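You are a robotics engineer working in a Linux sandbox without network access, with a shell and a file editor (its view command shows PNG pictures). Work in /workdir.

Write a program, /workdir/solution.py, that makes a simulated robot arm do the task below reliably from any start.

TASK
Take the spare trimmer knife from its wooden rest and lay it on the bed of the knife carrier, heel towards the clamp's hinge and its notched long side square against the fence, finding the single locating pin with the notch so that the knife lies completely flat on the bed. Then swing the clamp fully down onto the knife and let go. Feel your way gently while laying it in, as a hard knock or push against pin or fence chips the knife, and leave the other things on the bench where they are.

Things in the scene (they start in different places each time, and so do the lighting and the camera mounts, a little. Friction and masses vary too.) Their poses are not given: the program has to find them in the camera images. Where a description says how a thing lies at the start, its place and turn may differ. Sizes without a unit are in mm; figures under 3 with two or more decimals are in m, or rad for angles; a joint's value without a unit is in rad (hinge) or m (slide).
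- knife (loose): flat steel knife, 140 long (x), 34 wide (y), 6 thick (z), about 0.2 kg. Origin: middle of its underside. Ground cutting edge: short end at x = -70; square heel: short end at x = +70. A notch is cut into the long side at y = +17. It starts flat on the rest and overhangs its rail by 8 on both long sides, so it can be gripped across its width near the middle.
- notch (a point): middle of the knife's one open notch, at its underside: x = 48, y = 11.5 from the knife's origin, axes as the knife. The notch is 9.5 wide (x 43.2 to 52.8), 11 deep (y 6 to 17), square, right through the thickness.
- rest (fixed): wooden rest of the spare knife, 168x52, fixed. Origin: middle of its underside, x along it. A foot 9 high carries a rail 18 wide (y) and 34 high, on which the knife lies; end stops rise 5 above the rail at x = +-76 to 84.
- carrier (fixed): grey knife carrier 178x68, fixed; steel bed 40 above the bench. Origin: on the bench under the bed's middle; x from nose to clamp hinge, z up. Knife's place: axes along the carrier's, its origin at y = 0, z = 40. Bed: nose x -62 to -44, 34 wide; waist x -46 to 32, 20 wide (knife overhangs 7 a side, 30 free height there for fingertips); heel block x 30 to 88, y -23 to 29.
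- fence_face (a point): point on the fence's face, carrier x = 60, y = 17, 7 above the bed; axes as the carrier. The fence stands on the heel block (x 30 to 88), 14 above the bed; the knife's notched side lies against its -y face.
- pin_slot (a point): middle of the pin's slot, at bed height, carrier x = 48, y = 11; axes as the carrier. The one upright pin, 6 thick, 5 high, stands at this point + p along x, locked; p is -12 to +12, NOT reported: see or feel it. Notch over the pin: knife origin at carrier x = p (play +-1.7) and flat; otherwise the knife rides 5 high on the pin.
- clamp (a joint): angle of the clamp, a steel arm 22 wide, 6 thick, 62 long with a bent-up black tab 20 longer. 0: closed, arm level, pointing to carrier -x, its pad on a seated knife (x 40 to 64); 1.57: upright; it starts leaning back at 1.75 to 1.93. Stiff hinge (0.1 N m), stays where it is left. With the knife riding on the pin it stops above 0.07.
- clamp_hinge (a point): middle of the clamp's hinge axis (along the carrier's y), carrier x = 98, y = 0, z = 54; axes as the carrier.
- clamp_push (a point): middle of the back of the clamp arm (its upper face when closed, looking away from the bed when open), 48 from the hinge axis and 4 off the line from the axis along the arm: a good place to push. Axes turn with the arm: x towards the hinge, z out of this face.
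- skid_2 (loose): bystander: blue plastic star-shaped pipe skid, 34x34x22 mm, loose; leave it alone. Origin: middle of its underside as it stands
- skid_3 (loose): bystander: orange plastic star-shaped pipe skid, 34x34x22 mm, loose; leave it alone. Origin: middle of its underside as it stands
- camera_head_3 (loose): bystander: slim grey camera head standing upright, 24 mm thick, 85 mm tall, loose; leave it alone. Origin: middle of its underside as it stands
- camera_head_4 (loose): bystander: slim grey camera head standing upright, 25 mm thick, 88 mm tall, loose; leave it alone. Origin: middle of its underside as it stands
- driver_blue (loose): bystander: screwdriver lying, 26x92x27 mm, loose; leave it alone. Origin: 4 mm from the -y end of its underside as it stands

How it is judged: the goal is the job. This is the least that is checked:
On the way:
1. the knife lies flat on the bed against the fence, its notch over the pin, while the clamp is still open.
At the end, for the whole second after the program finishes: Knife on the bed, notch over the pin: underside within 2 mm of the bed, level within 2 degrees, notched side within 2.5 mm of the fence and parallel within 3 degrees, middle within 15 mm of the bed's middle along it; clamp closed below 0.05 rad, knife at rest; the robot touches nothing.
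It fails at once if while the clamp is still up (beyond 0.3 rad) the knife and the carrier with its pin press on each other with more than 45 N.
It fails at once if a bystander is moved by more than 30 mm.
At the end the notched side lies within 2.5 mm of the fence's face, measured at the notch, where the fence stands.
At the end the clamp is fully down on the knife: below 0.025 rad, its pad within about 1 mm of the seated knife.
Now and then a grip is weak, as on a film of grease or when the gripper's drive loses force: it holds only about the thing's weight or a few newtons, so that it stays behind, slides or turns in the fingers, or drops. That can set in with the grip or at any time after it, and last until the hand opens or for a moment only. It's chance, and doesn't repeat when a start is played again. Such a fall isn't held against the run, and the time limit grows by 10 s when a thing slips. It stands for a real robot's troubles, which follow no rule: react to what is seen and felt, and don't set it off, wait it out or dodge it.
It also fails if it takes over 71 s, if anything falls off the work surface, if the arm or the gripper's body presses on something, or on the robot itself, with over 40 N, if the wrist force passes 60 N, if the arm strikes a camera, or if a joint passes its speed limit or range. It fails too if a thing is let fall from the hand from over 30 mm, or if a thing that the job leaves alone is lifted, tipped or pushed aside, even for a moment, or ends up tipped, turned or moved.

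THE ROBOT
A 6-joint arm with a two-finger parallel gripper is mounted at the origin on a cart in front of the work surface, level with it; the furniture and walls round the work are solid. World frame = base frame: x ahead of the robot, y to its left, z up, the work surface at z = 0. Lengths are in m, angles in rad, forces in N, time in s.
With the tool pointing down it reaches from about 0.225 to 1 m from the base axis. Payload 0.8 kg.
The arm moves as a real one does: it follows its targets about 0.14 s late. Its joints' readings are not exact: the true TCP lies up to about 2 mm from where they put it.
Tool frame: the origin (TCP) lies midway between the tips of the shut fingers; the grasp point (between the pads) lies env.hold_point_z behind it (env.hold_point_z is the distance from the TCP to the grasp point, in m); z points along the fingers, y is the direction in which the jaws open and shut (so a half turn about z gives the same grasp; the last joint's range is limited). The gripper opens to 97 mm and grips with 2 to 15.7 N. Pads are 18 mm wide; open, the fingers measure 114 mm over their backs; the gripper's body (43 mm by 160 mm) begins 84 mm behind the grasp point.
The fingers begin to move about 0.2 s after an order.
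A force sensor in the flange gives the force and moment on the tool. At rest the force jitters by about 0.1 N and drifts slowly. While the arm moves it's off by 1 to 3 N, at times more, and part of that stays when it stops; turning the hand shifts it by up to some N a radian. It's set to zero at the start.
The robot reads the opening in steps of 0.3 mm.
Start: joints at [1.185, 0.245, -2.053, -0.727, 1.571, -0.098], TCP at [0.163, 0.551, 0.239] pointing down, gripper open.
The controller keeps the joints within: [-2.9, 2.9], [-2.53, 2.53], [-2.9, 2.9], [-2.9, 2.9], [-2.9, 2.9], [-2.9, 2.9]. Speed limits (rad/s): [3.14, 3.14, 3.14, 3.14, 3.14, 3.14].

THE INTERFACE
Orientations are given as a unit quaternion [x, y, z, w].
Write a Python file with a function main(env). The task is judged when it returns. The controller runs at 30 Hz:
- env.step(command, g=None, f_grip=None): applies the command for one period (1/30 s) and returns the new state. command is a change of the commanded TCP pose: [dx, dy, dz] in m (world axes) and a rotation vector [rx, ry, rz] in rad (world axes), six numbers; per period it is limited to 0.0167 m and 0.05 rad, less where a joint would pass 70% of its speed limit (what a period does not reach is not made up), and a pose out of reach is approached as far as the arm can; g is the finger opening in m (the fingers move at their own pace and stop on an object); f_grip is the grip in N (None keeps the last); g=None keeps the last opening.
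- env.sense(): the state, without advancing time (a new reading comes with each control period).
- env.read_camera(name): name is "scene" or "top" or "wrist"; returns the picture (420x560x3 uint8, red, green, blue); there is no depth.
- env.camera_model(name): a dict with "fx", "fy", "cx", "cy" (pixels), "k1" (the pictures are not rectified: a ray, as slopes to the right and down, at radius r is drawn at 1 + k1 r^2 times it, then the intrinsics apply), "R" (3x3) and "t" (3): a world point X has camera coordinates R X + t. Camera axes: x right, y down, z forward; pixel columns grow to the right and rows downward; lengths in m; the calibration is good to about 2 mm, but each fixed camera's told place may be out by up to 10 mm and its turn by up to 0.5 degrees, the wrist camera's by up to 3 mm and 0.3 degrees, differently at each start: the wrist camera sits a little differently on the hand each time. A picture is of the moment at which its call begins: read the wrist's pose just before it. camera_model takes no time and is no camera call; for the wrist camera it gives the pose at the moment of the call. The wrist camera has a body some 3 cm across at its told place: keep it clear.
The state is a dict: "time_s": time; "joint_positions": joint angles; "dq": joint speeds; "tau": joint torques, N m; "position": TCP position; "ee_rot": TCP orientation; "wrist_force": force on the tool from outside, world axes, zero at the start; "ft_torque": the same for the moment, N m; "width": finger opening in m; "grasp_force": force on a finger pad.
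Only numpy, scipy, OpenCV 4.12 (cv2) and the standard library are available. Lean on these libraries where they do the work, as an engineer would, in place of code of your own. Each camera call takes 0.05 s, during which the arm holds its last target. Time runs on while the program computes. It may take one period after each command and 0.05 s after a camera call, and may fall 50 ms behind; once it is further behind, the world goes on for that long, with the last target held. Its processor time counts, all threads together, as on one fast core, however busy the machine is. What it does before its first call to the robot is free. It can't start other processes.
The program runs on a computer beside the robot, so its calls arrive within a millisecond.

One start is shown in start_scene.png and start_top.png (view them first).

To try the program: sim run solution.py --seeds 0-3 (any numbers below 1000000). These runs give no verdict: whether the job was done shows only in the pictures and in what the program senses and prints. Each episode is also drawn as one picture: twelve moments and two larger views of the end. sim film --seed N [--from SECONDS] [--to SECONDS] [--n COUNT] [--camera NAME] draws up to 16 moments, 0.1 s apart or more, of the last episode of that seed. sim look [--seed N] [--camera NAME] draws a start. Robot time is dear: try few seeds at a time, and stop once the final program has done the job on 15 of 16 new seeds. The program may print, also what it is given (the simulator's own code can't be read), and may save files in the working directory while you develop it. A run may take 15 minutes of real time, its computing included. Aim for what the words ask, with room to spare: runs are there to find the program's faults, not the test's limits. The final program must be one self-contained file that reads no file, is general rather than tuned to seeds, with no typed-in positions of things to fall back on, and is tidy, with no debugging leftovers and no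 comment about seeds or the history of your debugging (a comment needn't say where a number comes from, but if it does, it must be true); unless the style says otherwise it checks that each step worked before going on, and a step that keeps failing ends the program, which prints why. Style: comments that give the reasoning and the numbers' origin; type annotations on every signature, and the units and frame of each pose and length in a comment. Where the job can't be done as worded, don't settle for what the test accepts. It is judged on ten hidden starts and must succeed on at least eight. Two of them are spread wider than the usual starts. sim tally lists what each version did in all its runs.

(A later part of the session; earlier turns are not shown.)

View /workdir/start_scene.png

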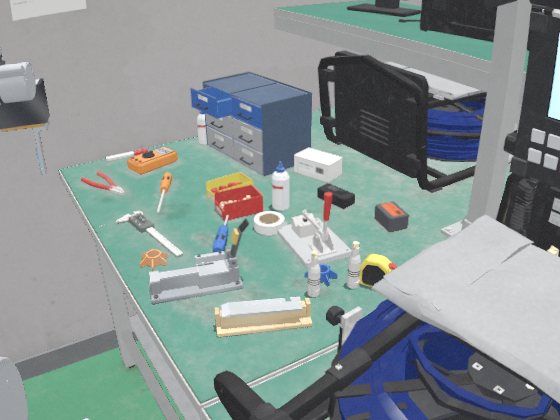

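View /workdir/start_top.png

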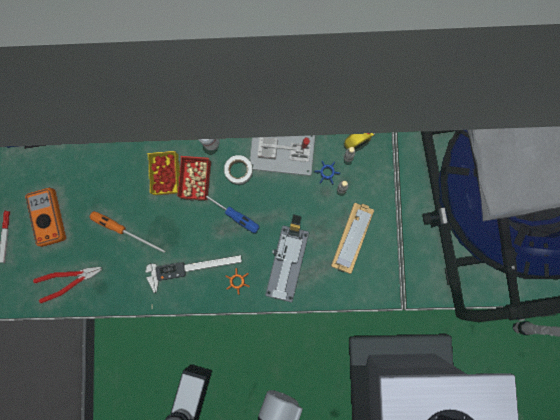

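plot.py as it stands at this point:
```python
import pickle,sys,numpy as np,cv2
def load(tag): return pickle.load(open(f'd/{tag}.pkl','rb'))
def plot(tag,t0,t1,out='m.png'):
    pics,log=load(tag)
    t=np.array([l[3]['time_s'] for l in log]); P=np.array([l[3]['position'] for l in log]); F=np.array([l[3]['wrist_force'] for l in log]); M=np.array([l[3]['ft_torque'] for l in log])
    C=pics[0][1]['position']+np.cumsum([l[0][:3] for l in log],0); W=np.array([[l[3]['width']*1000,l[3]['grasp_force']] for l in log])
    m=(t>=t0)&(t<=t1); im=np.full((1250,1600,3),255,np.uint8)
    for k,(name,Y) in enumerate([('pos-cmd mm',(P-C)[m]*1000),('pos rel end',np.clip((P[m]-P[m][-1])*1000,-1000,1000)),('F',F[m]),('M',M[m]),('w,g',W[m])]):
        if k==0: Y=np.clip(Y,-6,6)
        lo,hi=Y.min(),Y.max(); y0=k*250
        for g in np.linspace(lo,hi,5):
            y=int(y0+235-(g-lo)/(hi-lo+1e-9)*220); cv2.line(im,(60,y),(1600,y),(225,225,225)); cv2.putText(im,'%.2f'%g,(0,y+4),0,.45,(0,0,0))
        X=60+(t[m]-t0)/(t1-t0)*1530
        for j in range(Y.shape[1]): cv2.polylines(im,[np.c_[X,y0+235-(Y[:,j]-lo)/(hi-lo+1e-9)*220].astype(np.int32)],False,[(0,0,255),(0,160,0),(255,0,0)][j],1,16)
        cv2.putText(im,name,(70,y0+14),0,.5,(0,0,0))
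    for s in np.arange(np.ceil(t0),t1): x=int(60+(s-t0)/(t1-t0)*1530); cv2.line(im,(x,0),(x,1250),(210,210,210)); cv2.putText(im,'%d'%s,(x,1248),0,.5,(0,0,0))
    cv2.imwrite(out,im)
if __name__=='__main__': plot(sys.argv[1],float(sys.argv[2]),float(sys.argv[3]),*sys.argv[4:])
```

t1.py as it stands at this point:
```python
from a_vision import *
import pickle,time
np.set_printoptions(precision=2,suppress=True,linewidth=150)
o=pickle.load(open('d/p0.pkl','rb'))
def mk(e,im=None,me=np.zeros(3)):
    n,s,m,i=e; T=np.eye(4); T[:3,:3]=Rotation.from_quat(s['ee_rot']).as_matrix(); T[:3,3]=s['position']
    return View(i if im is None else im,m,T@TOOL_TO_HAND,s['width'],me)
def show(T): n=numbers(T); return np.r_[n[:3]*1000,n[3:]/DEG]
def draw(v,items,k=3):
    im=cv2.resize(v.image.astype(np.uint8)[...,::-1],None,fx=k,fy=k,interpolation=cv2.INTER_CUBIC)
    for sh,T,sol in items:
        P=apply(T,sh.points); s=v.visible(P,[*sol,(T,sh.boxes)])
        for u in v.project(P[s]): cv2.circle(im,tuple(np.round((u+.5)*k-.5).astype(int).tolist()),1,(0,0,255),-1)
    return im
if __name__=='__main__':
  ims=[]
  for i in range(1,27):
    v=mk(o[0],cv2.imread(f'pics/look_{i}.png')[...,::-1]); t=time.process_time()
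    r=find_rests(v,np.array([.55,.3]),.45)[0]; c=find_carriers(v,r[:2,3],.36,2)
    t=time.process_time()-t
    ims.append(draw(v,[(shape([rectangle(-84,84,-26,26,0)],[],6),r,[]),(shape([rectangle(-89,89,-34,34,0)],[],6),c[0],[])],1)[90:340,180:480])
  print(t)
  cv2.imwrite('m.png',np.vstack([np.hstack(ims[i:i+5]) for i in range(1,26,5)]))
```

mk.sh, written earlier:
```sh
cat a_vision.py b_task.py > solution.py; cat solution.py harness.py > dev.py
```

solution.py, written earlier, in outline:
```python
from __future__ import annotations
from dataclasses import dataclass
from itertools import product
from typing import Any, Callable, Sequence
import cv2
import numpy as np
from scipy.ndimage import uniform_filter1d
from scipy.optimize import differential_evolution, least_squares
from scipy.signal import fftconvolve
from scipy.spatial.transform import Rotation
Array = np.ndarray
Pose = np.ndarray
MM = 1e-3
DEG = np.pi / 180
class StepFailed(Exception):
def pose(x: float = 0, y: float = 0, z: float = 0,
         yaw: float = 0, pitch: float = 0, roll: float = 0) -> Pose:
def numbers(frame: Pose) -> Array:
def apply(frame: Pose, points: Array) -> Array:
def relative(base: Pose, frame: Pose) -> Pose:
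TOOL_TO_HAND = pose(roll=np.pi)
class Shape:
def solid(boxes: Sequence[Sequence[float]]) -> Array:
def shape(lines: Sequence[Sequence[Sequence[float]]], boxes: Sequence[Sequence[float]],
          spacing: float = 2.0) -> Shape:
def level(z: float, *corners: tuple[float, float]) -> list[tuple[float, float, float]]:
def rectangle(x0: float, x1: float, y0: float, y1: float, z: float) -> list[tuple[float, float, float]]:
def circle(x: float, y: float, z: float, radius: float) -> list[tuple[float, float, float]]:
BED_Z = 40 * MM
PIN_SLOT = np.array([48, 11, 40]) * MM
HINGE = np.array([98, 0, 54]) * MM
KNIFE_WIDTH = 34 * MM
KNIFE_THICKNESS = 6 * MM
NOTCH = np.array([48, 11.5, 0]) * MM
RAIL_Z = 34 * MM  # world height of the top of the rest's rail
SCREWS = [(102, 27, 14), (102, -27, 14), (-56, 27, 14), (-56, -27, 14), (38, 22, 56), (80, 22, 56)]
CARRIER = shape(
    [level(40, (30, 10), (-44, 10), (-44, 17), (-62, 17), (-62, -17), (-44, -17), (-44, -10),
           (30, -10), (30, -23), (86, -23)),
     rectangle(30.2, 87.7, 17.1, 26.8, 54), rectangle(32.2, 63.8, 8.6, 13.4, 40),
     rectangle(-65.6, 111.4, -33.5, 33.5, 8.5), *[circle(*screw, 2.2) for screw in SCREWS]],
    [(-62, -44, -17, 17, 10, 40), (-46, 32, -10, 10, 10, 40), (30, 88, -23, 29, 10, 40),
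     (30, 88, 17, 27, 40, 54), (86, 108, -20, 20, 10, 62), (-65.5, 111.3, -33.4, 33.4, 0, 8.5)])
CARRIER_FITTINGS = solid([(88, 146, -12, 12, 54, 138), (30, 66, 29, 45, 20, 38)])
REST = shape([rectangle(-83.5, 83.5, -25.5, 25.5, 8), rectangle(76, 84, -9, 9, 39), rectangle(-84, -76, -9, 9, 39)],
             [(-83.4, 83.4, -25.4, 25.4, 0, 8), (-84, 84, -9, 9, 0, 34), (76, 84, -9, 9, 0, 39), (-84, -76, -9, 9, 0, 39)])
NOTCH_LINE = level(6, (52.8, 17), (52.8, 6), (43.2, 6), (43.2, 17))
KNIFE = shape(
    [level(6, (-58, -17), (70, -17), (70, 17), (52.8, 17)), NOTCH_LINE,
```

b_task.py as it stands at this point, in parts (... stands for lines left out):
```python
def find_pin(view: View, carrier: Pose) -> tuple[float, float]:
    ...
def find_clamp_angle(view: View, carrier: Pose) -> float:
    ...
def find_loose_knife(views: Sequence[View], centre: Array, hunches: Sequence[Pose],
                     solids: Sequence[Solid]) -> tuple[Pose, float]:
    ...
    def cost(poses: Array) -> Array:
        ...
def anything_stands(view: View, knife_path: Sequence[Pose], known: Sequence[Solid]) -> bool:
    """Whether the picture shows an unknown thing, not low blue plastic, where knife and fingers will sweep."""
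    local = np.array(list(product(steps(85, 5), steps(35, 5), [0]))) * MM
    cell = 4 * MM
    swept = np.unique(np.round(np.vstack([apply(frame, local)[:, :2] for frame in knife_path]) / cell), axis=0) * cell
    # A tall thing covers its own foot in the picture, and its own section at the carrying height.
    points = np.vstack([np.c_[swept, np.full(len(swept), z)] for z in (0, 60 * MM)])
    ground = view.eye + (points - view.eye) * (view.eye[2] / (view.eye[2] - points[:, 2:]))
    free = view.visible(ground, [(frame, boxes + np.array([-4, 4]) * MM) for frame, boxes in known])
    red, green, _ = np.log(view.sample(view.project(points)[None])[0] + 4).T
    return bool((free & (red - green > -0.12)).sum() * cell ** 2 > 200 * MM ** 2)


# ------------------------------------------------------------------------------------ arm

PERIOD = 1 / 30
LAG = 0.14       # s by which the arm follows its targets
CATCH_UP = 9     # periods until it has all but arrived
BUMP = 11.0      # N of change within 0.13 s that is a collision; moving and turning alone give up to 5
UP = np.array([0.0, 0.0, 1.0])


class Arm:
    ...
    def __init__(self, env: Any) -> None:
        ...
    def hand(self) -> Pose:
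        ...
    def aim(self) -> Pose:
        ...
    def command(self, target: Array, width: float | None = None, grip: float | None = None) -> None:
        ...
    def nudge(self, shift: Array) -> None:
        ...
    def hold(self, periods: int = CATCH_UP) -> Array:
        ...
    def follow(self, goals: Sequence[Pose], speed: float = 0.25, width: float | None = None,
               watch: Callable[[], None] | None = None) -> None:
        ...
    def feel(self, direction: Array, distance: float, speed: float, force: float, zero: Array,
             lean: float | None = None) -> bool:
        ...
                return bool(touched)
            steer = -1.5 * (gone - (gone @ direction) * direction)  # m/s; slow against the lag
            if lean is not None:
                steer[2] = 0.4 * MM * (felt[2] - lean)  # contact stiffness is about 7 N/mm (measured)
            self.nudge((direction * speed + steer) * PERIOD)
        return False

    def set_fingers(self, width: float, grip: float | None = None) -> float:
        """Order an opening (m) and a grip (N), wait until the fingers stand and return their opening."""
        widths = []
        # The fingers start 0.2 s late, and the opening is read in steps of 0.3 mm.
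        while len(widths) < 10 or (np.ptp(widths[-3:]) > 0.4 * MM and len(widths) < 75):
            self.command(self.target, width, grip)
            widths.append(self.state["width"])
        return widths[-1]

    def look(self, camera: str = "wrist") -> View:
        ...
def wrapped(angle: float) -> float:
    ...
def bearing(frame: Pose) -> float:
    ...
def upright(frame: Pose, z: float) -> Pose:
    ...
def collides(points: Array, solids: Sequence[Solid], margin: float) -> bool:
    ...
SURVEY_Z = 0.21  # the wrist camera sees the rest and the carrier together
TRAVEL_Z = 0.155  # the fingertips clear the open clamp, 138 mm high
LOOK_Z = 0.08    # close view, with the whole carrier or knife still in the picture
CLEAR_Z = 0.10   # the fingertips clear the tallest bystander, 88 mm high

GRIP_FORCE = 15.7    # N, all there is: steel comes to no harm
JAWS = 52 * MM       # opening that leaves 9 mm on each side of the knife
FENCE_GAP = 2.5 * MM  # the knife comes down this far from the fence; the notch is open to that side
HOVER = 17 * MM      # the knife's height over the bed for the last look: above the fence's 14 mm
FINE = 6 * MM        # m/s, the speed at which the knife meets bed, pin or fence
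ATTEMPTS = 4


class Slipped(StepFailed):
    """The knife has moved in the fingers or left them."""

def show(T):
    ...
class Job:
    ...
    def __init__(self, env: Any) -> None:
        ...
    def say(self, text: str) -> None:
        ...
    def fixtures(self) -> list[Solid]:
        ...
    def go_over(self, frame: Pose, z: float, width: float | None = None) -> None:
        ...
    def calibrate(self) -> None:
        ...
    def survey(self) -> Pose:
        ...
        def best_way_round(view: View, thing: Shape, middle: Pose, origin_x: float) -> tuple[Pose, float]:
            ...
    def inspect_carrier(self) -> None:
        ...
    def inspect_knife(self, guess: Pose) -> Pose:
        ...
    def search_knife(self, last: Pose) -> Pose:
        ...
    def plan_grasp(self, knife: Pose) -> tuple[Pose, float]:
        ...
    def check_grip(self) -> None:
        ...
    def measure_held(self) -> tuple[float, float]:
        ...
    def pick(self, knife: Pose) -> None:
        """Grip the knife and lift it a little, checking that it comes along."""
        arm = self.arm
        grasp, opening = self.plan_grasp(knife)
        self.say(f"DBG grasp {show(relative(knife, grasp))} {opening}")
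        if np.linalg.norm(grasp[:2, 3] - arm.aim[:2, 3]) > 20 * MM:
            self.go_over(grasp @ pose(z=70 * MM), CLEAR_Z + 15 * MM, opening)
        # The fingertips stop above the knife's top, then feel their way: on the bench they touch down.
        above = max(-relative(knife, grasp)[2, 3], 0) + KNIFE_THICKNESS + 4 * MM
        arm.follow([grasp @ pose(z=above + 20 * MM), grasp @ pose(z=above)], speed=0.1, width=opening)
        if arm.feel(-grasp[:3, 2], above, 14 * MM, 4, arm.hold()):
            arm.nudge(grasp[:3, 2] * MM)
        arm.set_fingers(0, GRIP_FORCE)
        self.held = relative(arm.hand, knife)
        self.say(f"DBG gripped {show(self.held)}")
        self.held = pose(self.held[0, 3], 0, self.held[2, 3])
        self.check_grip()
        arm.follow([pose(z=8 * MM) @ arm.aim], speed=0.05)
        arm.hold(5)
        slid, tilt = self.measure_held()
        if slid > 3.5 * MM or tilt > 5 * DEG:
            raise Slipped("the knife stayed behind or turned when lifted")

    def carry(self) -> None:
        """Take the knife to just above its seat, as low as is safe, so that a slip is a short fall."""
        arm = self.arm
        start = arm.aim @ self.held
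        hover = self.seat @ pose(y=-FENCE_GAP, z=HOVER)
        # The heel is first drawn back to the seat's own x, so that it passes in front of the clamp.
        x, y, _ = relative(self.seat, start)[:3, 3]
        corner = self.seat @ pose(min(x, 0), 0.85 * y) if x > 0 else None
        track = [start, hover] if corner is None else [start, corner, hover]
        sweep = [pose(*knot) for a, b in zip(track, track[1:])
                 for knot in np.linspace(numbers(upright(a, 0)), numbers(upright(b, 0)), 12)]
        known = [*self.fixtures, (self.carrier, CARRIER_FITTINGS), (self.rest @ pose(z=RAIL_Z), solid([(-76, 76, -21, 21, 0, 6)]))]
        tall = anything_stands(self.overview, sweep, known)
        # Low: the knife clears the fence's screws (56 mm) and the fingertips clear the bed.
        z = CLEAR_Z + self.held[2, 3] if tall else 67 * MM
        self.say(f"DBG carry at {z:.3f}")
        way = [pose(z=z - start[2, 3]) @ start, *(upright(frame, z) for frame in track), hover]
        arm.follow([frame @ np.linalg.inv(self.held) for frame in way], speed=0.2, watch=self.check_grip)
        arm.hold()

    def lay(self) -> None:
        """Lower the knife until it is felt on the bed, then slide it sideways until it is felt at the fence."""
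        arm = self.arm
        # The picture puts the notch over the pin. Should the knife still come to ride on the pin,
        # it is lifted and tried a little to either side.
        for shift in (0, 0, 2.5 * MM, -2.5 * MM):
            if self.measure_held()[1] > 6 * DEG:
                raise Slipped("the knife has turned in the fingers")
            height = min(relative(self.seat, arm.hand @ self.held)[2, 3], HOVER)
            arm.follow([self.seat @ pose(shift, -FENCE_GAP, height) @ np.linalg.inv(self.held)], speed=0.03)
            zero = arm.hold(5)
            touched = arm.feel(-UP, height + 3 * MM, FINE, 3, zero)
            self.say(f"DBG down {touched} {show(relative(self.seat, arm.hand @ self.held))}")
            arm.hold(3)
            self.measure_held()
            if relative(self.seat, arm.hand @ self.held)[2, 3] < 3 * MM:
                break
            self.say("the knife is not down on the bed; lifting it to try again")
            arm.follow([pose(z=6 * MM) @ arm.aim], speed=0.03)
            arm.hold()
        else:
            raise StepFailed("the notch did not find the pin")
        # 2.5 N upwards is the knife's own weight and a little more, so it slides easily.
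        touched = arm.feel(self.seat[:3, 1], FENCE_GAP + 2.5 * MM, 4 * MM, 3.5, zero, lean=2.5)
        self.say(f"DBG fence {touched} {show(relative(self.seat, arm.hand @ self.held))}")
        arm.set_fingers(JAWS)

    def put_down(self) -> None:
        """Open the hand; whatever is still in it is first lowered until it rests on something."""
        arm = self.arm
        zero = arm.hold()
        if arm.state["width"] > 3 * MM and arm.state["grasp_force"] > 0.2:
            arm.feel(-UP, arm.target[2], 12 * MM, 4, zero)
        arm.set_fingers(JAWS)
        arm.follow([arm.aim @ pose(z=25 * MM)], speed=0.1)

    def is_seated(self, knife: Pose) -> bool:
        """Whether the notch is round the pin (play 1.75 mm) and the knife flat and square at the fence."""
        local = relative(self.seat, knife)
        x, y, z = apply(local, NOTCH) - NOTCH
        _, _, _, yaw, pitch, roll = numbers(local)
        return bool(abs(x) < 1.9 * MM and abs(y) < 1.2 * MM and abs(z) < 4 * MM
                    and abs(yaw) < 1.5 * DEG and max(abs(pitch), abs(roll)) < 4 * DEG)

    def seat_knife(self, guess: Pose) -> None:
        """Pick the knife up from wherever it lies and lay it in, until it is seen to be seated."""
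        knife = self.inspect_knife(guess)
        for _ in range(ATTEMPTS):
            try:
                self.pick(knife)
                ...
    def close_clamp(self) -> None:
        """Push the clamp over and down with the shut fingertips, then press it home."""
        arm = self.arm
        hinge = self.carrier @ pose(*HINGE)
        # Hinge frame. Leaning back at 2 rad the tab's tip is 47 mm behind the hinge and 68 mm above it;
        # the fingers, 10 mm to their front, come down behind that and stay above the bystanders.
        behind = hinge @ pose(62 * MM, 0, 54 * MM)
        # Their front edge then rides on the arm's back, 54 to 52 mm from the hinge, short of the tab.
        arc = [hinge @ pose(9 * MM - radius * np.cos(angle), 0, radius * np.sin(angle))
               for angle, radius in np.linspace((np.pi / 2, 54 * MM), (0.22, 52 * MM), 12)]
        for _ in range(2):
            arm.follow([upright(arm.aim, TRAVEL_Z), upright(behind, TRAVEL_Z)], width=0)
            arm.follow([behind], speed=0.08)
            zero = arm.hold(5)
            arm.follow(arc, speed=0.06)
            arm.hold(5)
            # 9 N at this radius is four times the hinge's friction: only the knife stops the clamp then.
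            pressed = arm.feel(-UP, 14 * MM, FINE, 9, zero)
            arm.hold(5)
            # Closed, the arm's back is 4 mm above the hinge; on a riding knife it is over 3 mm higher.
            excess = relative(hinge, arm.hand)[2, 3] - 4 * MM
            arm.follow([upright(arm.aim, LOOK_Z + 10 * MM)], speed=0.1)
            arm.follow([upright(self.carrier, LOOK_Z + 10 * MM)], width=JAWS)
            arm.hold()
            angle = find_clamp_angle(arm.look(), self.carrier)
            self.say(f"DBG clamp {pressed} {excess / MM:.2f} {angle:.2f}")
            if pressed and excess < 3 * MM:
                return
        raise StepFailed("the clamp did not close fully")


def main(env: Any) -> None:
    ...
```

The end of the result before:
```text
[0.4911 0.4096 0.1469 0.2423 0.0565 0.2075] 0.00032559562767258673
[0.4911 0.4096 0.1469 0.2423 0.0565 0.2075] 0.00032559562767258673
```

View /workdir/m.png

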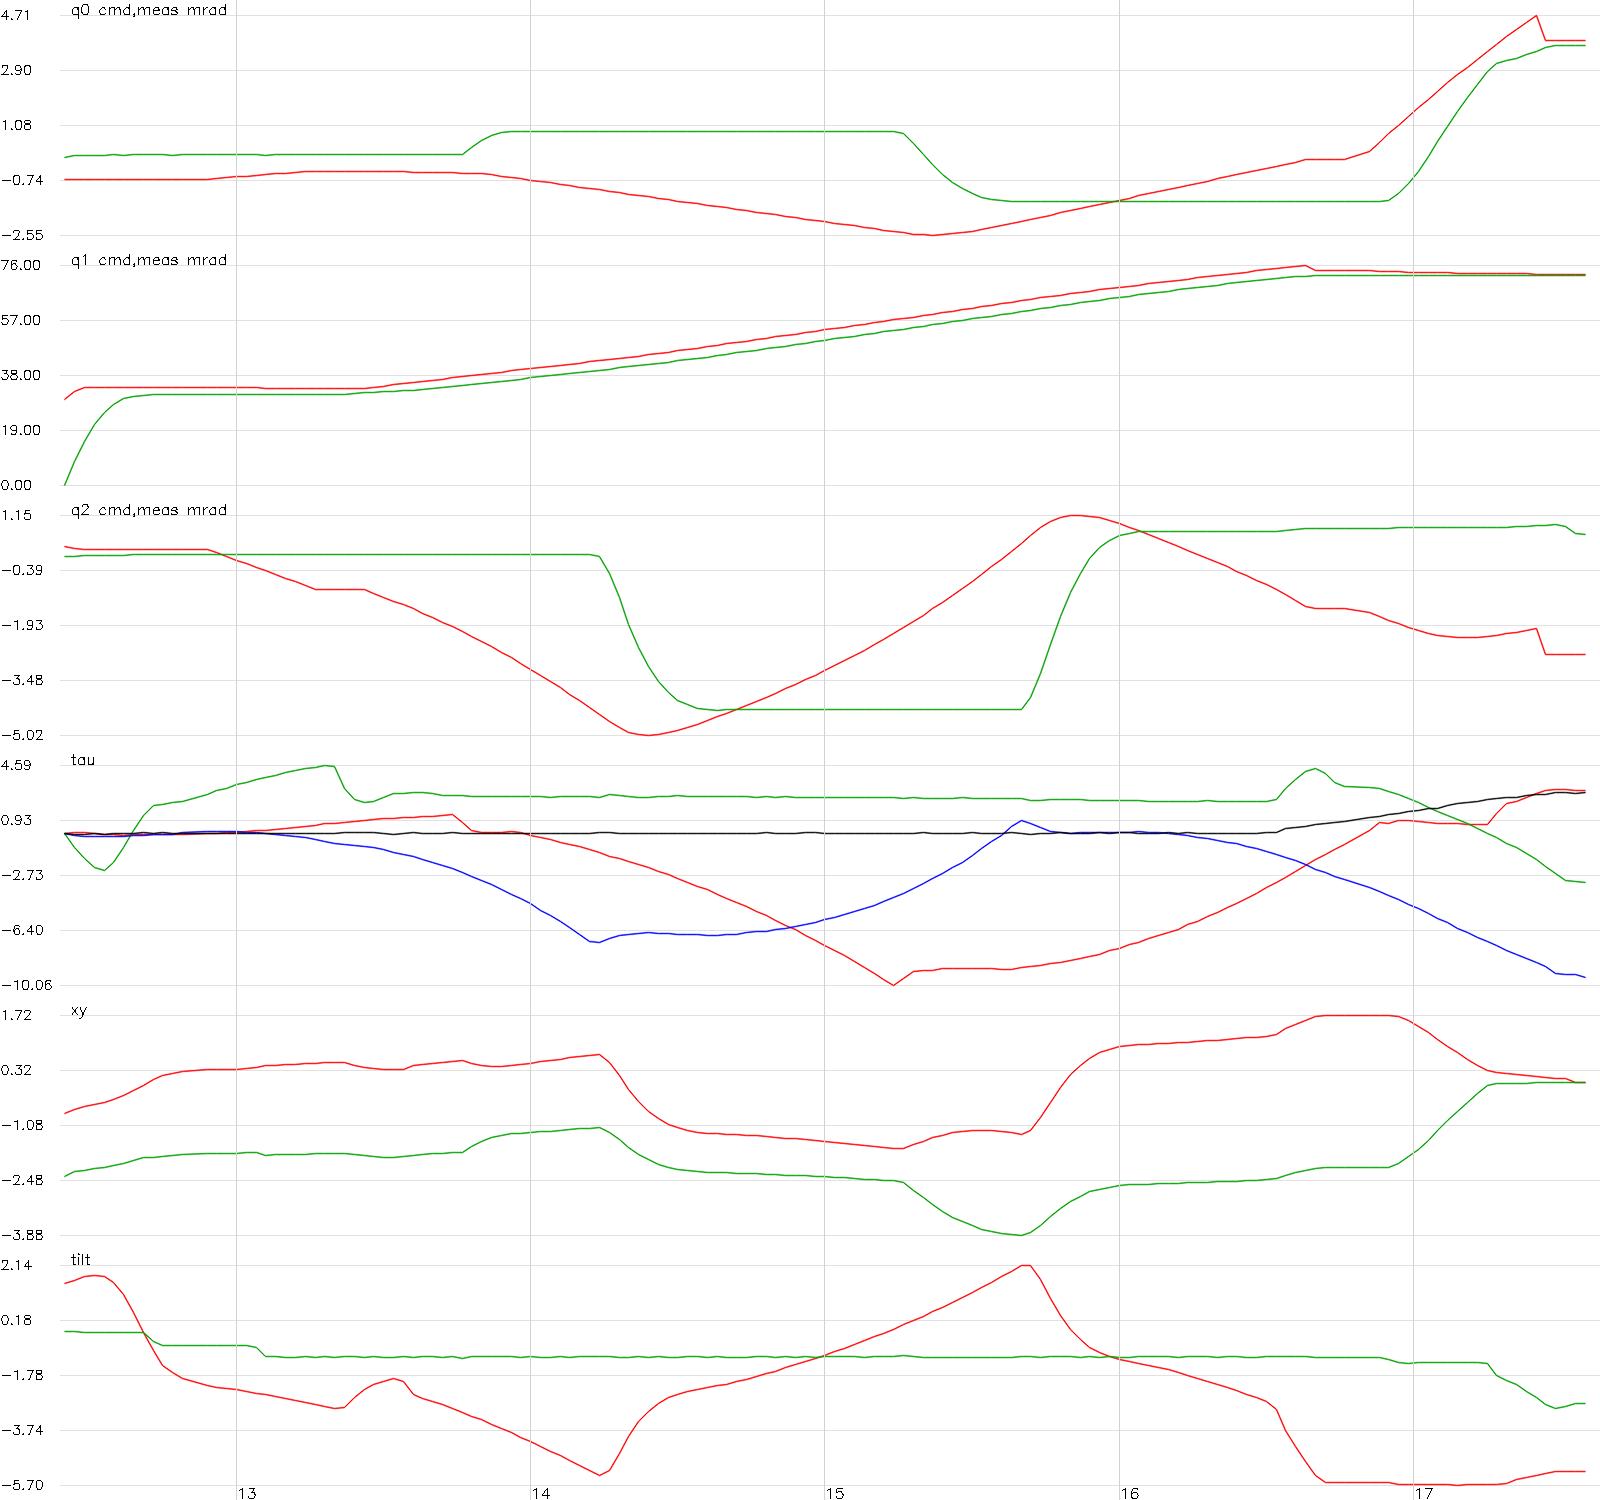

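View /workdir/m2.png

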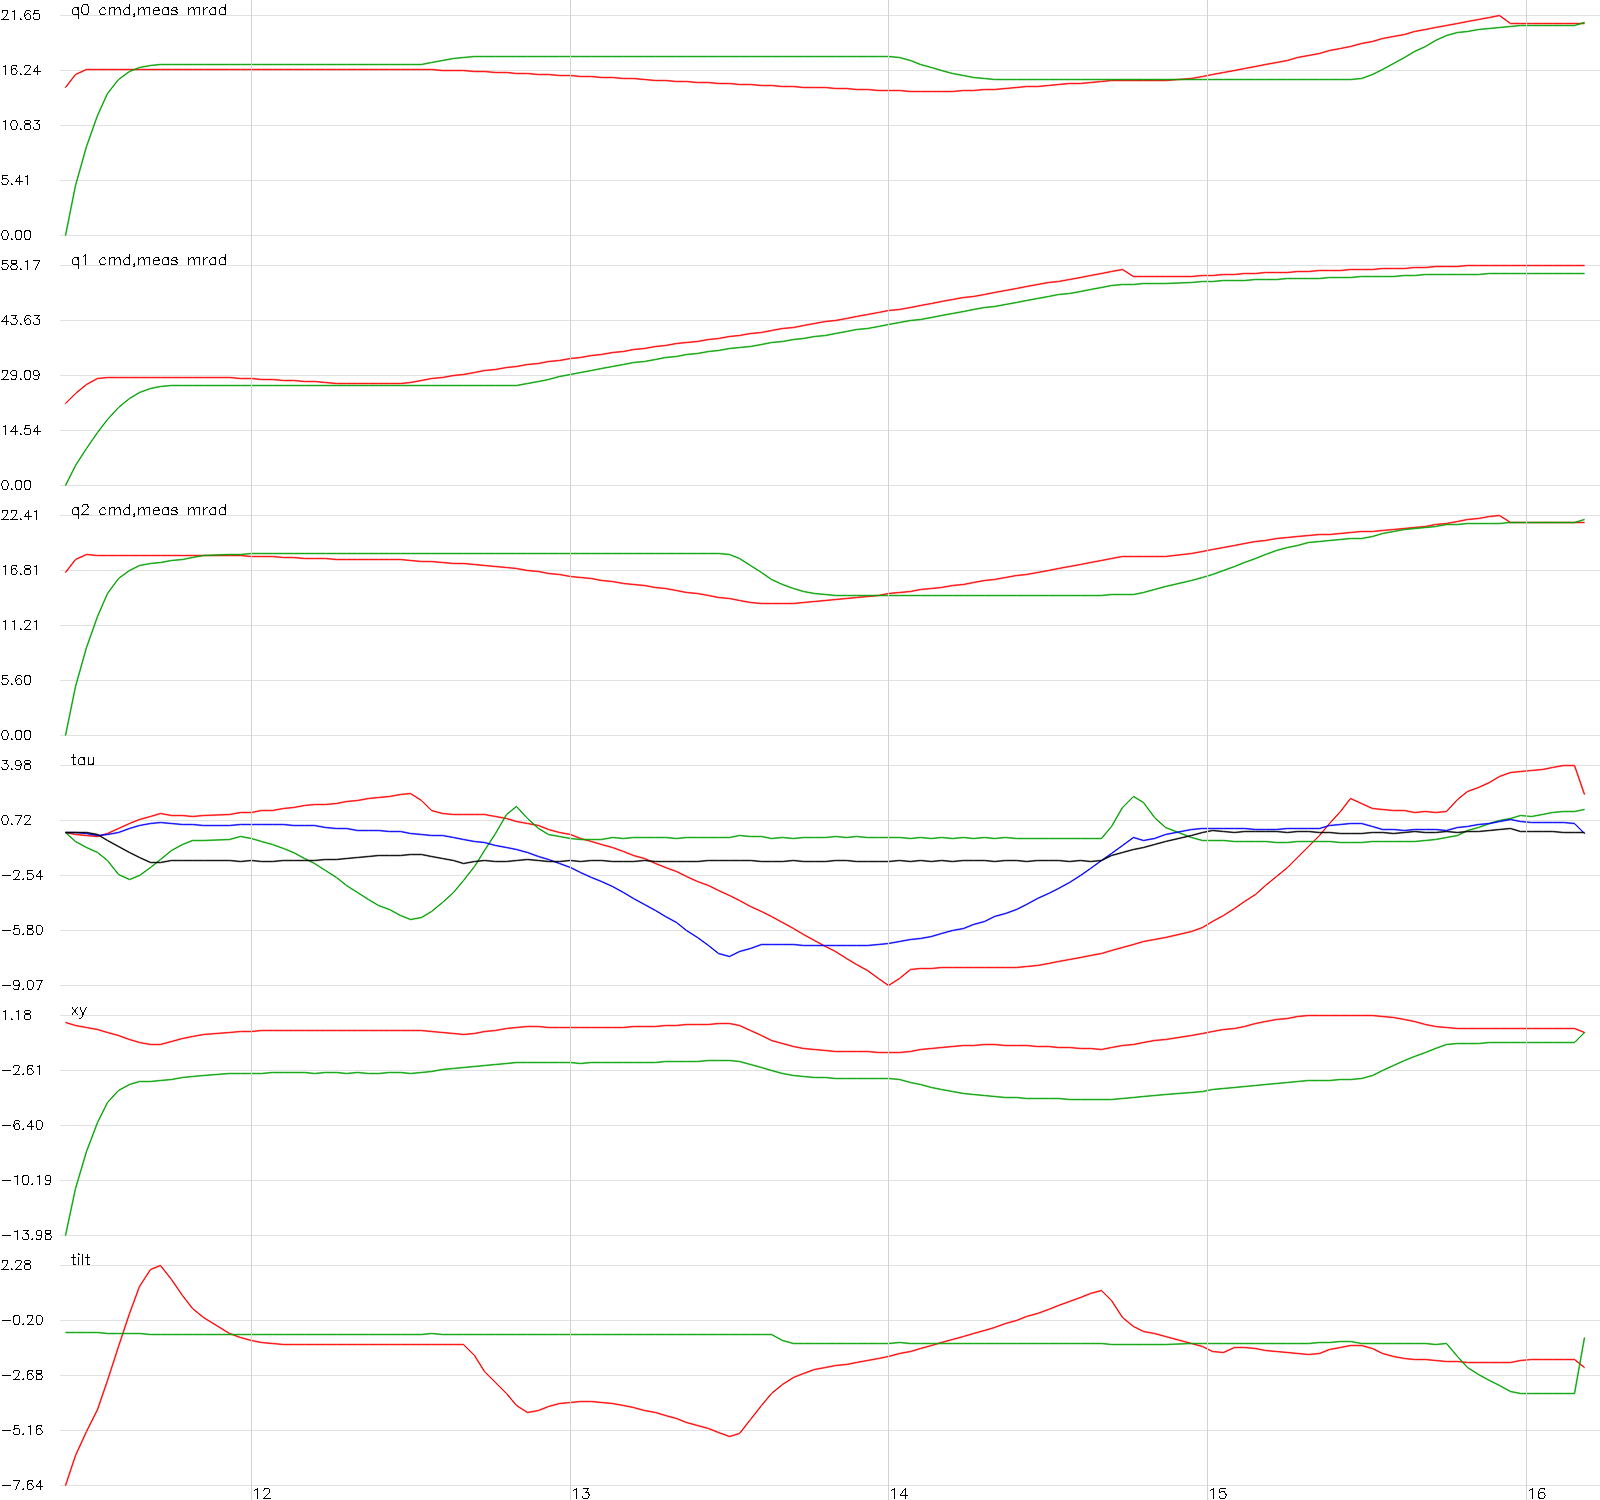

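```bash
cd /workdir; cat > t1.py <<'E'
from solution import *
import pickle,time
from plot import load
np.set_printoptions(precision=2,suppress=True,linewidth=150)
def mk(e,me=np.zeros(3)):
    n,s,m,i=e; T=np.eye(4); T[:3,:3]=Rotation.from_quat(s['ee_rot']).as_matrix(); T[:3,3]=s['position']
    return View(i,m,T@TOOL_TO_HAND,s['width'],me)
def show(T): n=numbers(T); return np.r_[n[:3]*1000,n[3:]/DEG]
def draw(v,items,k=3):
    im=cv2.resize(v.image.astype(np.uint8)[...,::-1],None,fx=k,fy=k,interpolation=cv2.INTER_CUBIC)
    for sh,T,sol in items:
        P=apply(T,sh.points); s=v.visible(P,[*sol,(T,sh.boxes)])
        if s.any():
          for u in v.project(P[s]): cv2.circle(im,tuple(np.round((u+.5)*k-.5).astype(int).tolist()),1,(0,0,255),-1)
    return im
class Replay:
    def __init__(s,pics): s.p=pics; s.i=0
    def sense(s): return s.p[min(s.i,len(s.p)-1)][1]
    def step(s,*a): return dict(s.sense(),wrist_force=np.zeros(3))
    def camera_model(s,n): return s.p[s.i][2]
    def read_camera(s,n): s.i+=1; return s.p[s.i-1][3]
def start(tag,quiet=True):
    pics,log=load(tag); j=Job(Replay(pics)); j.arm.follow=lambda *a,**k:None
    if quiet: j.say=lambda t:None
    j.calibrate(); k=j.survey(); j.inspect_carrier(); return j,k,pics
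E
cat > t5.py <<'E'
from t1 import *
import solution
ims=[]
for tag in ('10184','90166','74300','26883'):
    j,k,pics=start(tag)
    def dbg(view,knife_path,known):
        local = np.array(list(product(steps(85, 5), steps(35, 5), [0]))) * MM
        cell = 4 * MM
        swept = np.unique(np.round(np.vstack([apply(frame, local)[:, :2] for frame in knife_path]) / cell), axis=0) * cell
        points = np.vstack([np.c_[swept, np.full(len(swept), z)] for z in (0, 60 * MM)])
        ground = view.eye + (points - view.eye) * (view.eye[2] / (view.eye[2] - points[:, 2:]))
        free = view.visible(ground, [(frame, boxes + np.array([-4, 4]) * MM) for frame, boxes in known])
        red, green, _ = np.log(view.sample(view.project(points)[None])[0] + 4).T
        im=cv2.resize(pics[2][3][...,::-1],None,fx=1.5,fy=1.5)
        for u,b in zip(view.project(points)[free],(red-green>-.12)[free]): cv2.circle(im,tuple((u*1.5).astype(int).tolist()),1,(0,0,255) if b else (255,255,0),-1)
        ims.append(im); return True
    solution.anything_stands=dbg
    j.arm.target=numbers(k); j.carry()
cv2.imwrite('m.png',np.vstack([np.hstack(ims[:2]),np.hstack(ims[2:])]))
E
python3 t5.py
```

View /workdir/m.png

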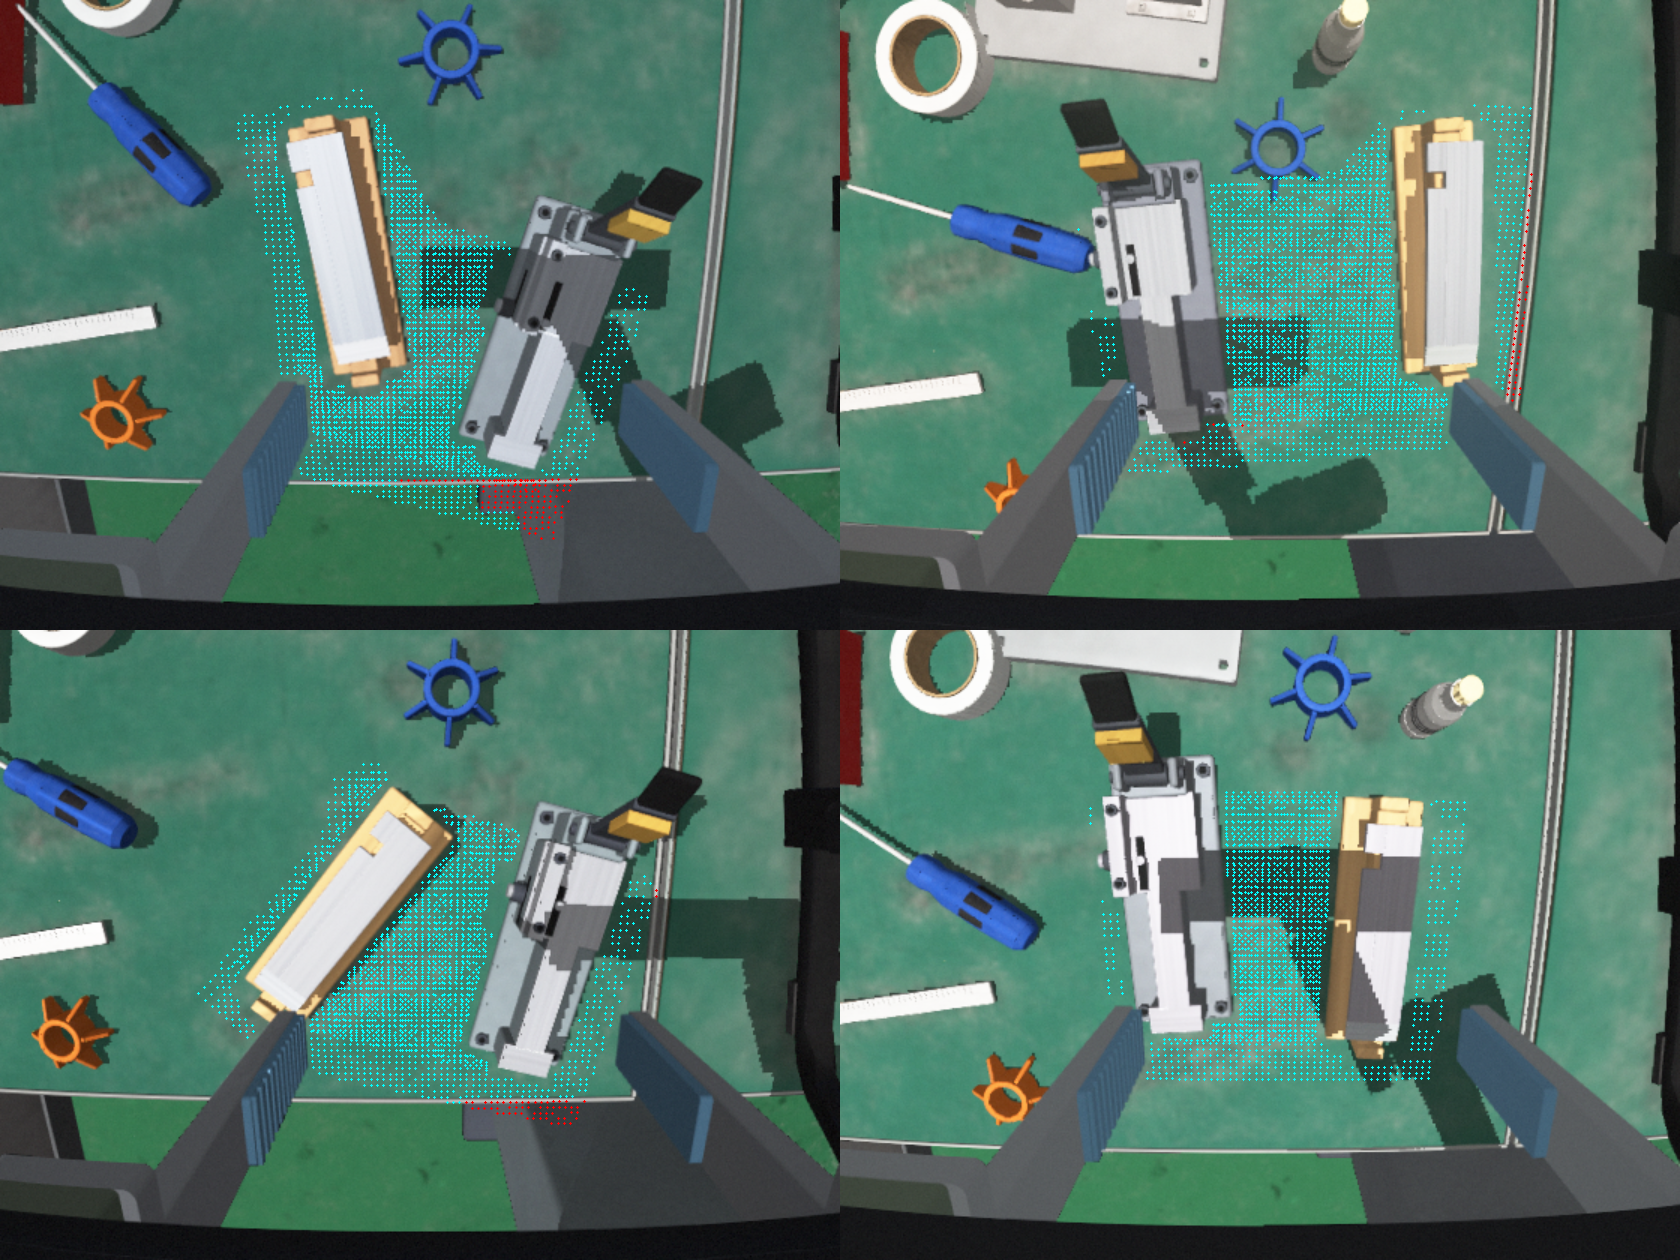

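```bash
cd /workdir; cat > ed.py <<'E'
class Ed:
    def __init__(s,f): s.f=f; s.s=open(f).read()
    def rep(s,a,b):
        assert s.s.count(a)==1,(s.s.count(a),a); s.s=s.s.replace(a,b)
    def between(s,a,b,new):
        i=s.s.index(a); j=s.s.index(b,i); s.s=s.s[:i]+new+s.s[j:]
    def save(s): open(s.f,'w').write(s.s)
E
python3 - <<'E'
from ed import *
e=Ed('b_task.py')
e.between("    # A tall thing covers its own foot","\n\n# ------------------------------------------------------------------------------------ arm",'''    padded = [(frame, boxes + np.array([-4, 4]) * MM) for frame, boxes in known]
    # A standing thing covers both its foot and the points above it; a mark on the bench only one.
    odd, hidden = [], []
    for z in (0, 40 * MM):
        points = np.c_[swept, np.full(len(swept), z)]
        ground = view.eye + (points - view.eye) * view.eye[2] / (view.eye[2] - z)
        red, green, _ = np.log(view.sample(view.project(points)[None])[0] + 4).T
        hidden.append(~view.visible(ground, padded))
        odd.append(red - green > -0.12)
    standing = np.all(np.logical_or(odd, hidden), axis=0) & ~np.all(hidden, axis=0)
    return bool(standing.sum() * cell ** 2 > 120 * MM ** 2)
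''')
e.between("    def feel(","    def set_fingers",'''    def feel(self, shift: Array, speed: float, zero: Array, *limits: Array) -> int | None:
        """Creep by up to `shift` (m, world) at `speed` (m/s), until a contact force reaches one of the limits.

        `zero` is the force reading in free air; a limit is the force that a surface would put on
        the hand (N, world). Returns the index of the limit reached, or None at the end of the way.
        """
        start, distance = self.target[:3].copy(), np.linalg.norm(shift)
        direction = shift / distance
        for along in np.arange(0, distance + 3 * MM, speed * PERIOD):
            felt = self.state["wrist_force"] - zero
            gone = self.state["position"] - start
            reached = next((i for i, limit in enumerate(limits) if felt @ limit > limit @ limit), None)
            if reached is not None or gone @ direction > distance:
                break
            # The joints' own controllers integrate, so steering is proportional only: a second
            # integrator would hunt to and fro on their stiction.
            astray = gone - (gone @ direction) * direction
            self.command(np.r_[start + along * direction - 1.2 * astray, self.target[3:]])
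        # The command is ahead of the arm; taking that back keeps the force from building up.
        self.nudge(-direction * speed * LAG)
        return reached

''')
e.rep("""        if arm.feel(-grasp[:3, 2], above, 14 * MM, 4, arm.hold()):
""","""        if arm.feel(-grasp[:3, 2] * above, 14 * MM, arm.hold(), 4 * UP) is not None:
""")
e.rep("arm.feel(-UP, arm.target[2], 12 * MM, 4, zero)","arm.feel(-UP * arm.target[2], 12 * MM, zero, 4 * UP)")
e.rep("""            pressed = arm.feel(-UP, 14 * MM, FINE, 9, zero)
""","""            pressed = arm.feel(-UP * 14 * MM, FINE, zero, 9 * UP) is not None
""")
e.rep("""            arm.follow([upright(arm.aim, LOOK_Z + 10 * MM)], speed=0.1)
""","""            for _ in range(12):  # unguarded: the guard would take the force's fall for a collision
                arm.nudge(UP * MM)
            arm.follow([upright(arm.aim, LOOK_Z + 10 * MM)], speed=0.1)
""")
e.rep("hover = self.seat @ pose(y=-FENCE_GAP, z=HOVER)","hover = upright(self.seat @ pose(y=-FENCE_GAP), CARRY_Z)")
e.rep("""        # Low: the knife clears the fence's screws (56 mm) and the fingertips clear the bed.
        z = CLEAR_Z + self.held[2, 3] if tall else 67 * MM
""","""        z = CLEAR_Z + self.held[2, 3] if tall else CARRY_Z
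""")
e.rep("""FENCE_GAP = 2.5 * MM  # the knife comes down this far from the fence; the notch is open to that side
HOVER = 17 * MM      # the knife's height over the bed for the last look: above the fence's 14 mm
""","""CARRY_Z = 70 * MM    # world height of the knife: over the fence's screws (56 mm) even if it slides to the tips
FENCE_GAP = 4.5 * MM  # the slanted way down starts this far from the fence, to which the notch is open,
SLANT_TOP = 18 * MM  # and this high over the bed, above the fence's 14 mm
SLANT_END = 2.5 * MM  # it meets the fence this high over the bed
""")
e.between("    def lay(self)","    def put_down",'''    def lay(self) -> None:
        """Bring the knife down on a slant until the fence is felt, then down the fence until the bed is felt.

        A joint that reverses sticks for up to 2 mm, which in contact would press with 20 N. On this
        way none has to reverse once the knife touches.
        """
        arm = self.arm
        sideways = self.seat[:3, 1]
        slant = sideways * FENCE_GAP - UP * (SLANT_TOP - SLANT_END)
        bed = 3 * UP  # N: the knife's own 2 N being taken off the fingers, and one more

        def height() -> float:
            return relative(self.seat, arm.hand @ self.held)[2, 3]

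        # The picture puts the notch over the pin. Should the knife still come to ride on the pin,
        # it is lifted and tried again, then a little to either side.
        for shift in (0, 0, 2.5 * MM, -2.5 * MM):
            if self.measure_held()[1] > 6 * DEG:
                raise Slipped("the knife has turned in the fingers")
            arm.follow([self.seat @ pose(shift, -FENCE_GAP, SLANT_TOP) @ np.linalg.inv(self.held)], speed=0.05)
            zero = arm.hold(6)
            hit = arm.feel(1.2 * slant, FINE, zero, bed, -2 * sideways)
            self.say(f"DBG slant {hit} {show(relative(self.seat, arm.hand @ self.held))}")
            if hit != 0:
                hit = arm.feel(-UP * (max(height(), 0) + 3 * MM), FINE, zero, bed)
                self.say(f"DBG down {hit} {show(relative(self.seat, arm.hand @ self.held))}")
            self.check_grip()
            if height() > 2.2 * MM:  # either on the pin, 5 mm high, or slid down in the fingers
                self.measure_held()
            if height() <= 2.2 * MM:
                break
            self.say("the knife is not down on the bed; lifting it to try again")
            arm.follow([pose(z=SLANT_TOP) @ arm.aim], speed=0.03, watch=self.check_grip)
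            arm.hold()
        else:
            raise StepFailed("the notch did not find the pin")
        gap = -relative(self.seat, arm.hand @ self.held)[1, 3]
        if gap > 0.3 * MM:  # the bed came first; 3.5 N is more than its friction
            hit = arm.feel(sideways * (gap + 0.5 * MM), FINE / 2, zero, -3.5 * sideways)
            self.say(f"DBG fence {hit} {show(relative(self.seat, arm.hand @ self.held))}")
        # Left leaning on the fence, the hand would spring forward on opening and skew the knife.
        arm.nudge(-sideways * 0.3 * MM)
        arm.set_fingers(JAWS)

''')
e.save()
E
sh mk.sh; sim run dev.py --seeds 1-6 | grep -v -e 'DBG ways' -e 'DBG rest' -e 'DBG grasp' -e drawn
```

```text
seed 1: ran (23.14 s, 0.51 s of it while the program computed)
  peaks (forces smoothed over 0.04 s; joint_speed as a share of its limit): {'wrist_N': 10.52, 'joint_speed': 0.21}
  printed:
    tag 90166
      0.0 s  DBG mount [ 2.60381268 -2.17562946 -2.00940808] 0.91
      4.0 s  DBG carrier [483.12, 344.11, -0.83, 5.32, 0.0, 0.0] 0.87 pin 7.70 2.9
      6.1 s  DBG knife [535.26, 161.83, 33.59, 3.65, 0.0, 0.0] 0.96 seat [27.31, -186.33, -5.58, -1.67, 0.0, 0.0]
      9.6 s  DBG gripped [-1.03, -0.32, 14.2, 0.01, 0.01, 0.01]
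     10.3 s  DBG held [-0.91, -0.02, 13.2, -0.05, 0.74, 0.0] 0.92 0.92
     10.3 s  DBG carry at 0.070
     12.1 s  DBG held [-0.46, -0.07, 12.88, 0.04, 0.25, -0.0] 0.80 0.80
     16.1 s  DBG slant 1 [-0.97, -0.31, 0.78, -0.05, 0.08, -0.19]
     16.3 s  DBG down 0 [1.87, -0.19, 0.43, -0.18, 0.04, -0.48]
     17.8 s  DBG knife [492.62, 345.5, 40.87, 5.1, 0.0, 0.0] 0.68 seat [1.88, 0.5, 1.7, -0.22, 0.0, 0.0]
     17.8 s  the knife is not seated; taking it up again
     21.1 s  DBG gripped [-0.79, 0.46, 14.83, 0.11, 0.06, 0.22]
     21.8 s  giving up: the hand ran into something
seed 2: ran (29.51 s, 1.23 s of it while the program computed)
  peaks (forces smoothed over 0.04 s; joint_speed as a share of its limit): {'wrist_N': 12.92, 'joint_speed': 0.35}
  printed:
    tag 74300
      0.0 s  DBG mount [ 3.86447732  0.26200995 -1.25133006] 0.86
      4.0 s  DBG carrier [413.91, 179.47, -0.68, -13.84, 0.0, 0.0] 0.86 pin 3.90 9.7
      6.0 s  DBG knife [459.23, 312.92, 33.88, -39.53, 0.0, 0.0] 0.92 seat [8.18, 140.42, -5.44, -25.69, 0.0, 0.0]
      9.4 s  DBG gripped [-0.32, -0.7, 14.77, -0.02, 0.08, 0.14]
     10.1 s  DBG held [-0.41, -0.3, 19.4, 0.08, 1.24, -0.0] 0.82 0.83
     10.1 s  the knife stayed behind or turned when lifted
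     14.9 s  DBG loose [461.24, 313.95, 34.95, -39.7, -0.8, 2.68] 0.82 seat [9.89, 141.89, -4.38, -25.86, -0.8, 2.68] rest [1.08, 2.3, 34.83, -0.61, -0.8, 2.68]
     14.9 s  the knife is not seated; taking it up again
     20.0 s  DBG gripped [-0.9, -1.94, 14.17, 0.08, 0.07, 0.08]
     20.7 s  DBG held [-1.49, 0.17, 12.32, 0.28, -0.01, -0.0] 0.90 0.76
     20.7 s  DBG carry at 0.114
     23.3 s  DBG held [-1.74, 0.13, 12.13, 0.22, 0.5, -0.0] 0.84 0.76
     27.1 s  DBG slant 0 [-0.3, 0.1, 2.5, -0.02, -0.1, -0.07]
     27.1 s  DBG held [-1.03, 0.38, 13.14, 0.6, -1.8, 0.0] 0.75 0.76
     27.1 s  the knife is not down on the bed; lifting it to try again
     28.2 s  giving up: the hand ran into something
seed 3: ran (28.11 s, 0.96 s of it while the program computed)
  peaks (forces smoothed over 0.04 s; joint_speed as a share of its limit): {'wrist_N': 15.54, 'joint_speed': 0.21}
  printed:
    tag 26883
      0.0 s  DBG mount [ 1.32695188 -0.01761799 -2.82783138] 0.89
      4.1 s  DBG carrier [489.08, 351.39, -1.01, 3.27, 0.0, 0.0] 0.81 pin 2.10 5.3
      6.0 s  DBG knife [487.8, 217.3, 33.54, -3.04, 0.0, 0.0] 0.94 seat [-11.02, -133.8, -5.45, -6.31, 0.0, 0.0]
      9.4 s  DBG gripped [-0.9, -0.42, 14.71, 0.05, -0.01, 0.03]
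     10.1 s  DBG held [-1.06, -0.19, 16.46, 0.04, 2.92, -0.0] 0.77 0.77
     10.1 s  DBG carry at 0.070
     11.7 s  DBG held [-1.02, -0.05, 13.61, -0.02, 0.31, 0.0] 0.89 0.89
     15.1 s  DBG slant 1 [1.0, -0.32, 5.7, -0.05, -0.3, 0.04]
     16.2 s  DBG down 0 [-0.7, -0.53, 0.42, 0.04, -0.24, 0.04]
     16.2 s  DBG fence None [-0.62, -0.49, 0.42, 0.05, -0.26, 0.05]
     17.7 s  DBG knife [491.23, 351.57, 40.56, 3.63, 0.0, 0.0] 0.74 seat [0.05, 0.06, 1.57, 0.37, 0.0, 0.0]
     26.5 s  DBG clamp True 1.01 0.04
     26.5 s  done: the knife is seated and the clamp is down
seed 4: ran (36.85 s, 1.3 s of it while the program computed)
  peaks (forces smoothed over 0.04 s; joint_speed as a share of its limit): {'wrist_N': 12.73, 'joint_speed': 0.36}
  printed:
    tag 04794
      0.0 s  DBG mount [ 0.71391833 -0.09641413  0.7505613 ] 0.89
      4.2 s  DBG carrier [448.54, 191.98, -1.37, -13.83, 0.0, 0.0] 0.81 pin 7.10 4.4
      8.1 s  DBG knife [438.52, 332.25, 62.41, 150.47, 0.0, 0.0] 0.31 seat [-50.36, 133.81, 23.79, 164.29, 0.0, 0.0]
     10.4 s  DBG loose [445.25, 332.87, 32.43, -28.33, -0.35, -1.21] 0.86 seat [-43.97, 136.02, -6.2, -14.5, -0.35, -1.21] rest [-1.91, -0.86, 33.3, 179.47, -0.35, -1.21]
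     18.4 s  DBG gripped [-0.2, -0.51, 14.22, -0.04, 0.2, -0.08]
     19.1 s  DBG held [-1.53, -0.08, 13.1, -0.03, 0.79, -0.0] 0.87 0.88
     19.1 s  DBG carry at 0.070
     20.7 s  DBG held [-1.74, -0.12, 13.23, 0.01, 0.63, 0.0] 0.87 0.87
     24.2 s  DBG slant 1 [0.47, -0.4, 4.94, -0.06, -0.14, -0.04]
     25.2 s  DBG down 0 [-1.25, -0.58, 0.18, 0.07, -0.05, 0.01]
     25.4 s  DBG fence 0 [-0.25, -0.4, 0.12, 0.09, -0.14, -0.05]
     26.9 s  DBG knife [456.17, 190.51, 40.81, -13.7, 0.0, 0.0] 0.74 seat [0.66, 0.4, 2.18, 0.13, 0.0, 0.0]
     35.5 s  DBG clamp True 1.53 0.04
     35.5 s  done: the knife is seated and the clamp is down
seed 5: ran (27.27 s, 0.62 s of it while the program computed)
  peaks (forces smoothed over 0.04 s; joint_speed as a share of its limit): {'wrist_N': 16.13, 'joint_speed': 0.19}
  printed:
    tag 85245
      0.0 s  DBG mount [-0.64438341  0.51985818 -0.36670062] 0.89
      3.9 s  DBG carrier [467.29, 407.79, -1.52, -7.15, 0.0, 0.0] 0.82 pin 11.50 6.6
      5.8 s  DBG knife [459.62, 276.48, 33.7, -20.49, 0.0, 0.0] 0.90 seat [-2.78, -131.24, -4.77, -13.35, 0.0, 0.0]
      9.3 s  DBG gripped [-0.52, -0.77, 14.74, -0.03, 0.06, 0.13]
     10.0 s  DBG held [-0.48, -0.17, 12.83, 0.13, -0.53, 0.0] 0.96 0.96
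     10.0 s  DBG carry at 0.070
     11.5 s  DBG held [-0.56, -0.24, 12.31, 0.13, -0.8, 0.0] 0.94 0.94
     15.0 s  DBG slant 1 [0.79, -0.2, 5.07, -0.05, -0.15, -0.05]
     15.8 s  DBG down 0 [-1.21, -0.5, 1.08, 0.1, -0.16, 0.02]
     15.9 s  DBG fence None [-1.19, -0.47, 1.07, 0.11, -0.17, 0.03]
     17.3 s  DBG knife [477.62, 406.02, 37.85, -7.14, 0.0, 0.0] 0.72 seat [-1.03, -0.48, -0.63, 0.0, 0.0, 0.0]
     25.9 s  DBG clamp True 1.52 0.02
     25.9 s  done: the knife is seated and the clamp is down
seed 6: ran (27.05 s, 0.3 s of it while the program computed)
  peaks (forces smoothed over 0.04 s; joint_speed as a share of its limit): {'wrist_N': 11.7, 'joint_speed': 0.29}
  printed:
    tag 17359
      0.0 s  DBG mount [ 1.56415627  0.78526734 -3.83886461] 0.84
      3.7 s  DBG carrier [392.96, 173.01, -2.02, -3.89, 0.0, 0.0] 0.84 pin 11.90 6.8
      5.5 s  DBG knife [465.62, 257.19, 33.35, -8.98, 0.0, 0.0] 0.93 seat [54.88, 88.92, -4.63, -5.09, 0.0, 0.0]
      9.0 s  DBG gripped [-0.58, -0.68, 14.73, 0.0, -0.0, 0.06]
      9.7 s  DBG held [-0.63, -0.1, 13.29, -0.09, 0.94, 0.0] 0.90 0.90
      9.7 s  DBG carry at 0.115
     11.7 s  DBG held [0.62, 0.47, 15.74, 0.55, -2.09, 0.0] 0.80 0.80
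     15.8 s  DBG slant 0 [0.16, 0.45, 1.51, -0.02, -0.08, -0.12]
     17.2 s  DBG knife [403.62, 173.0, 41.57, -4.15, 0.0, 0.0] 0.76 seat [-1.27, 0.71, 3.59, -0.26, 0.0, 0.0]
     25.7 s  DBG clamp True 2.26 0.04
     25.7 s  done: the knife is seated and the clamp is down
6 run
```

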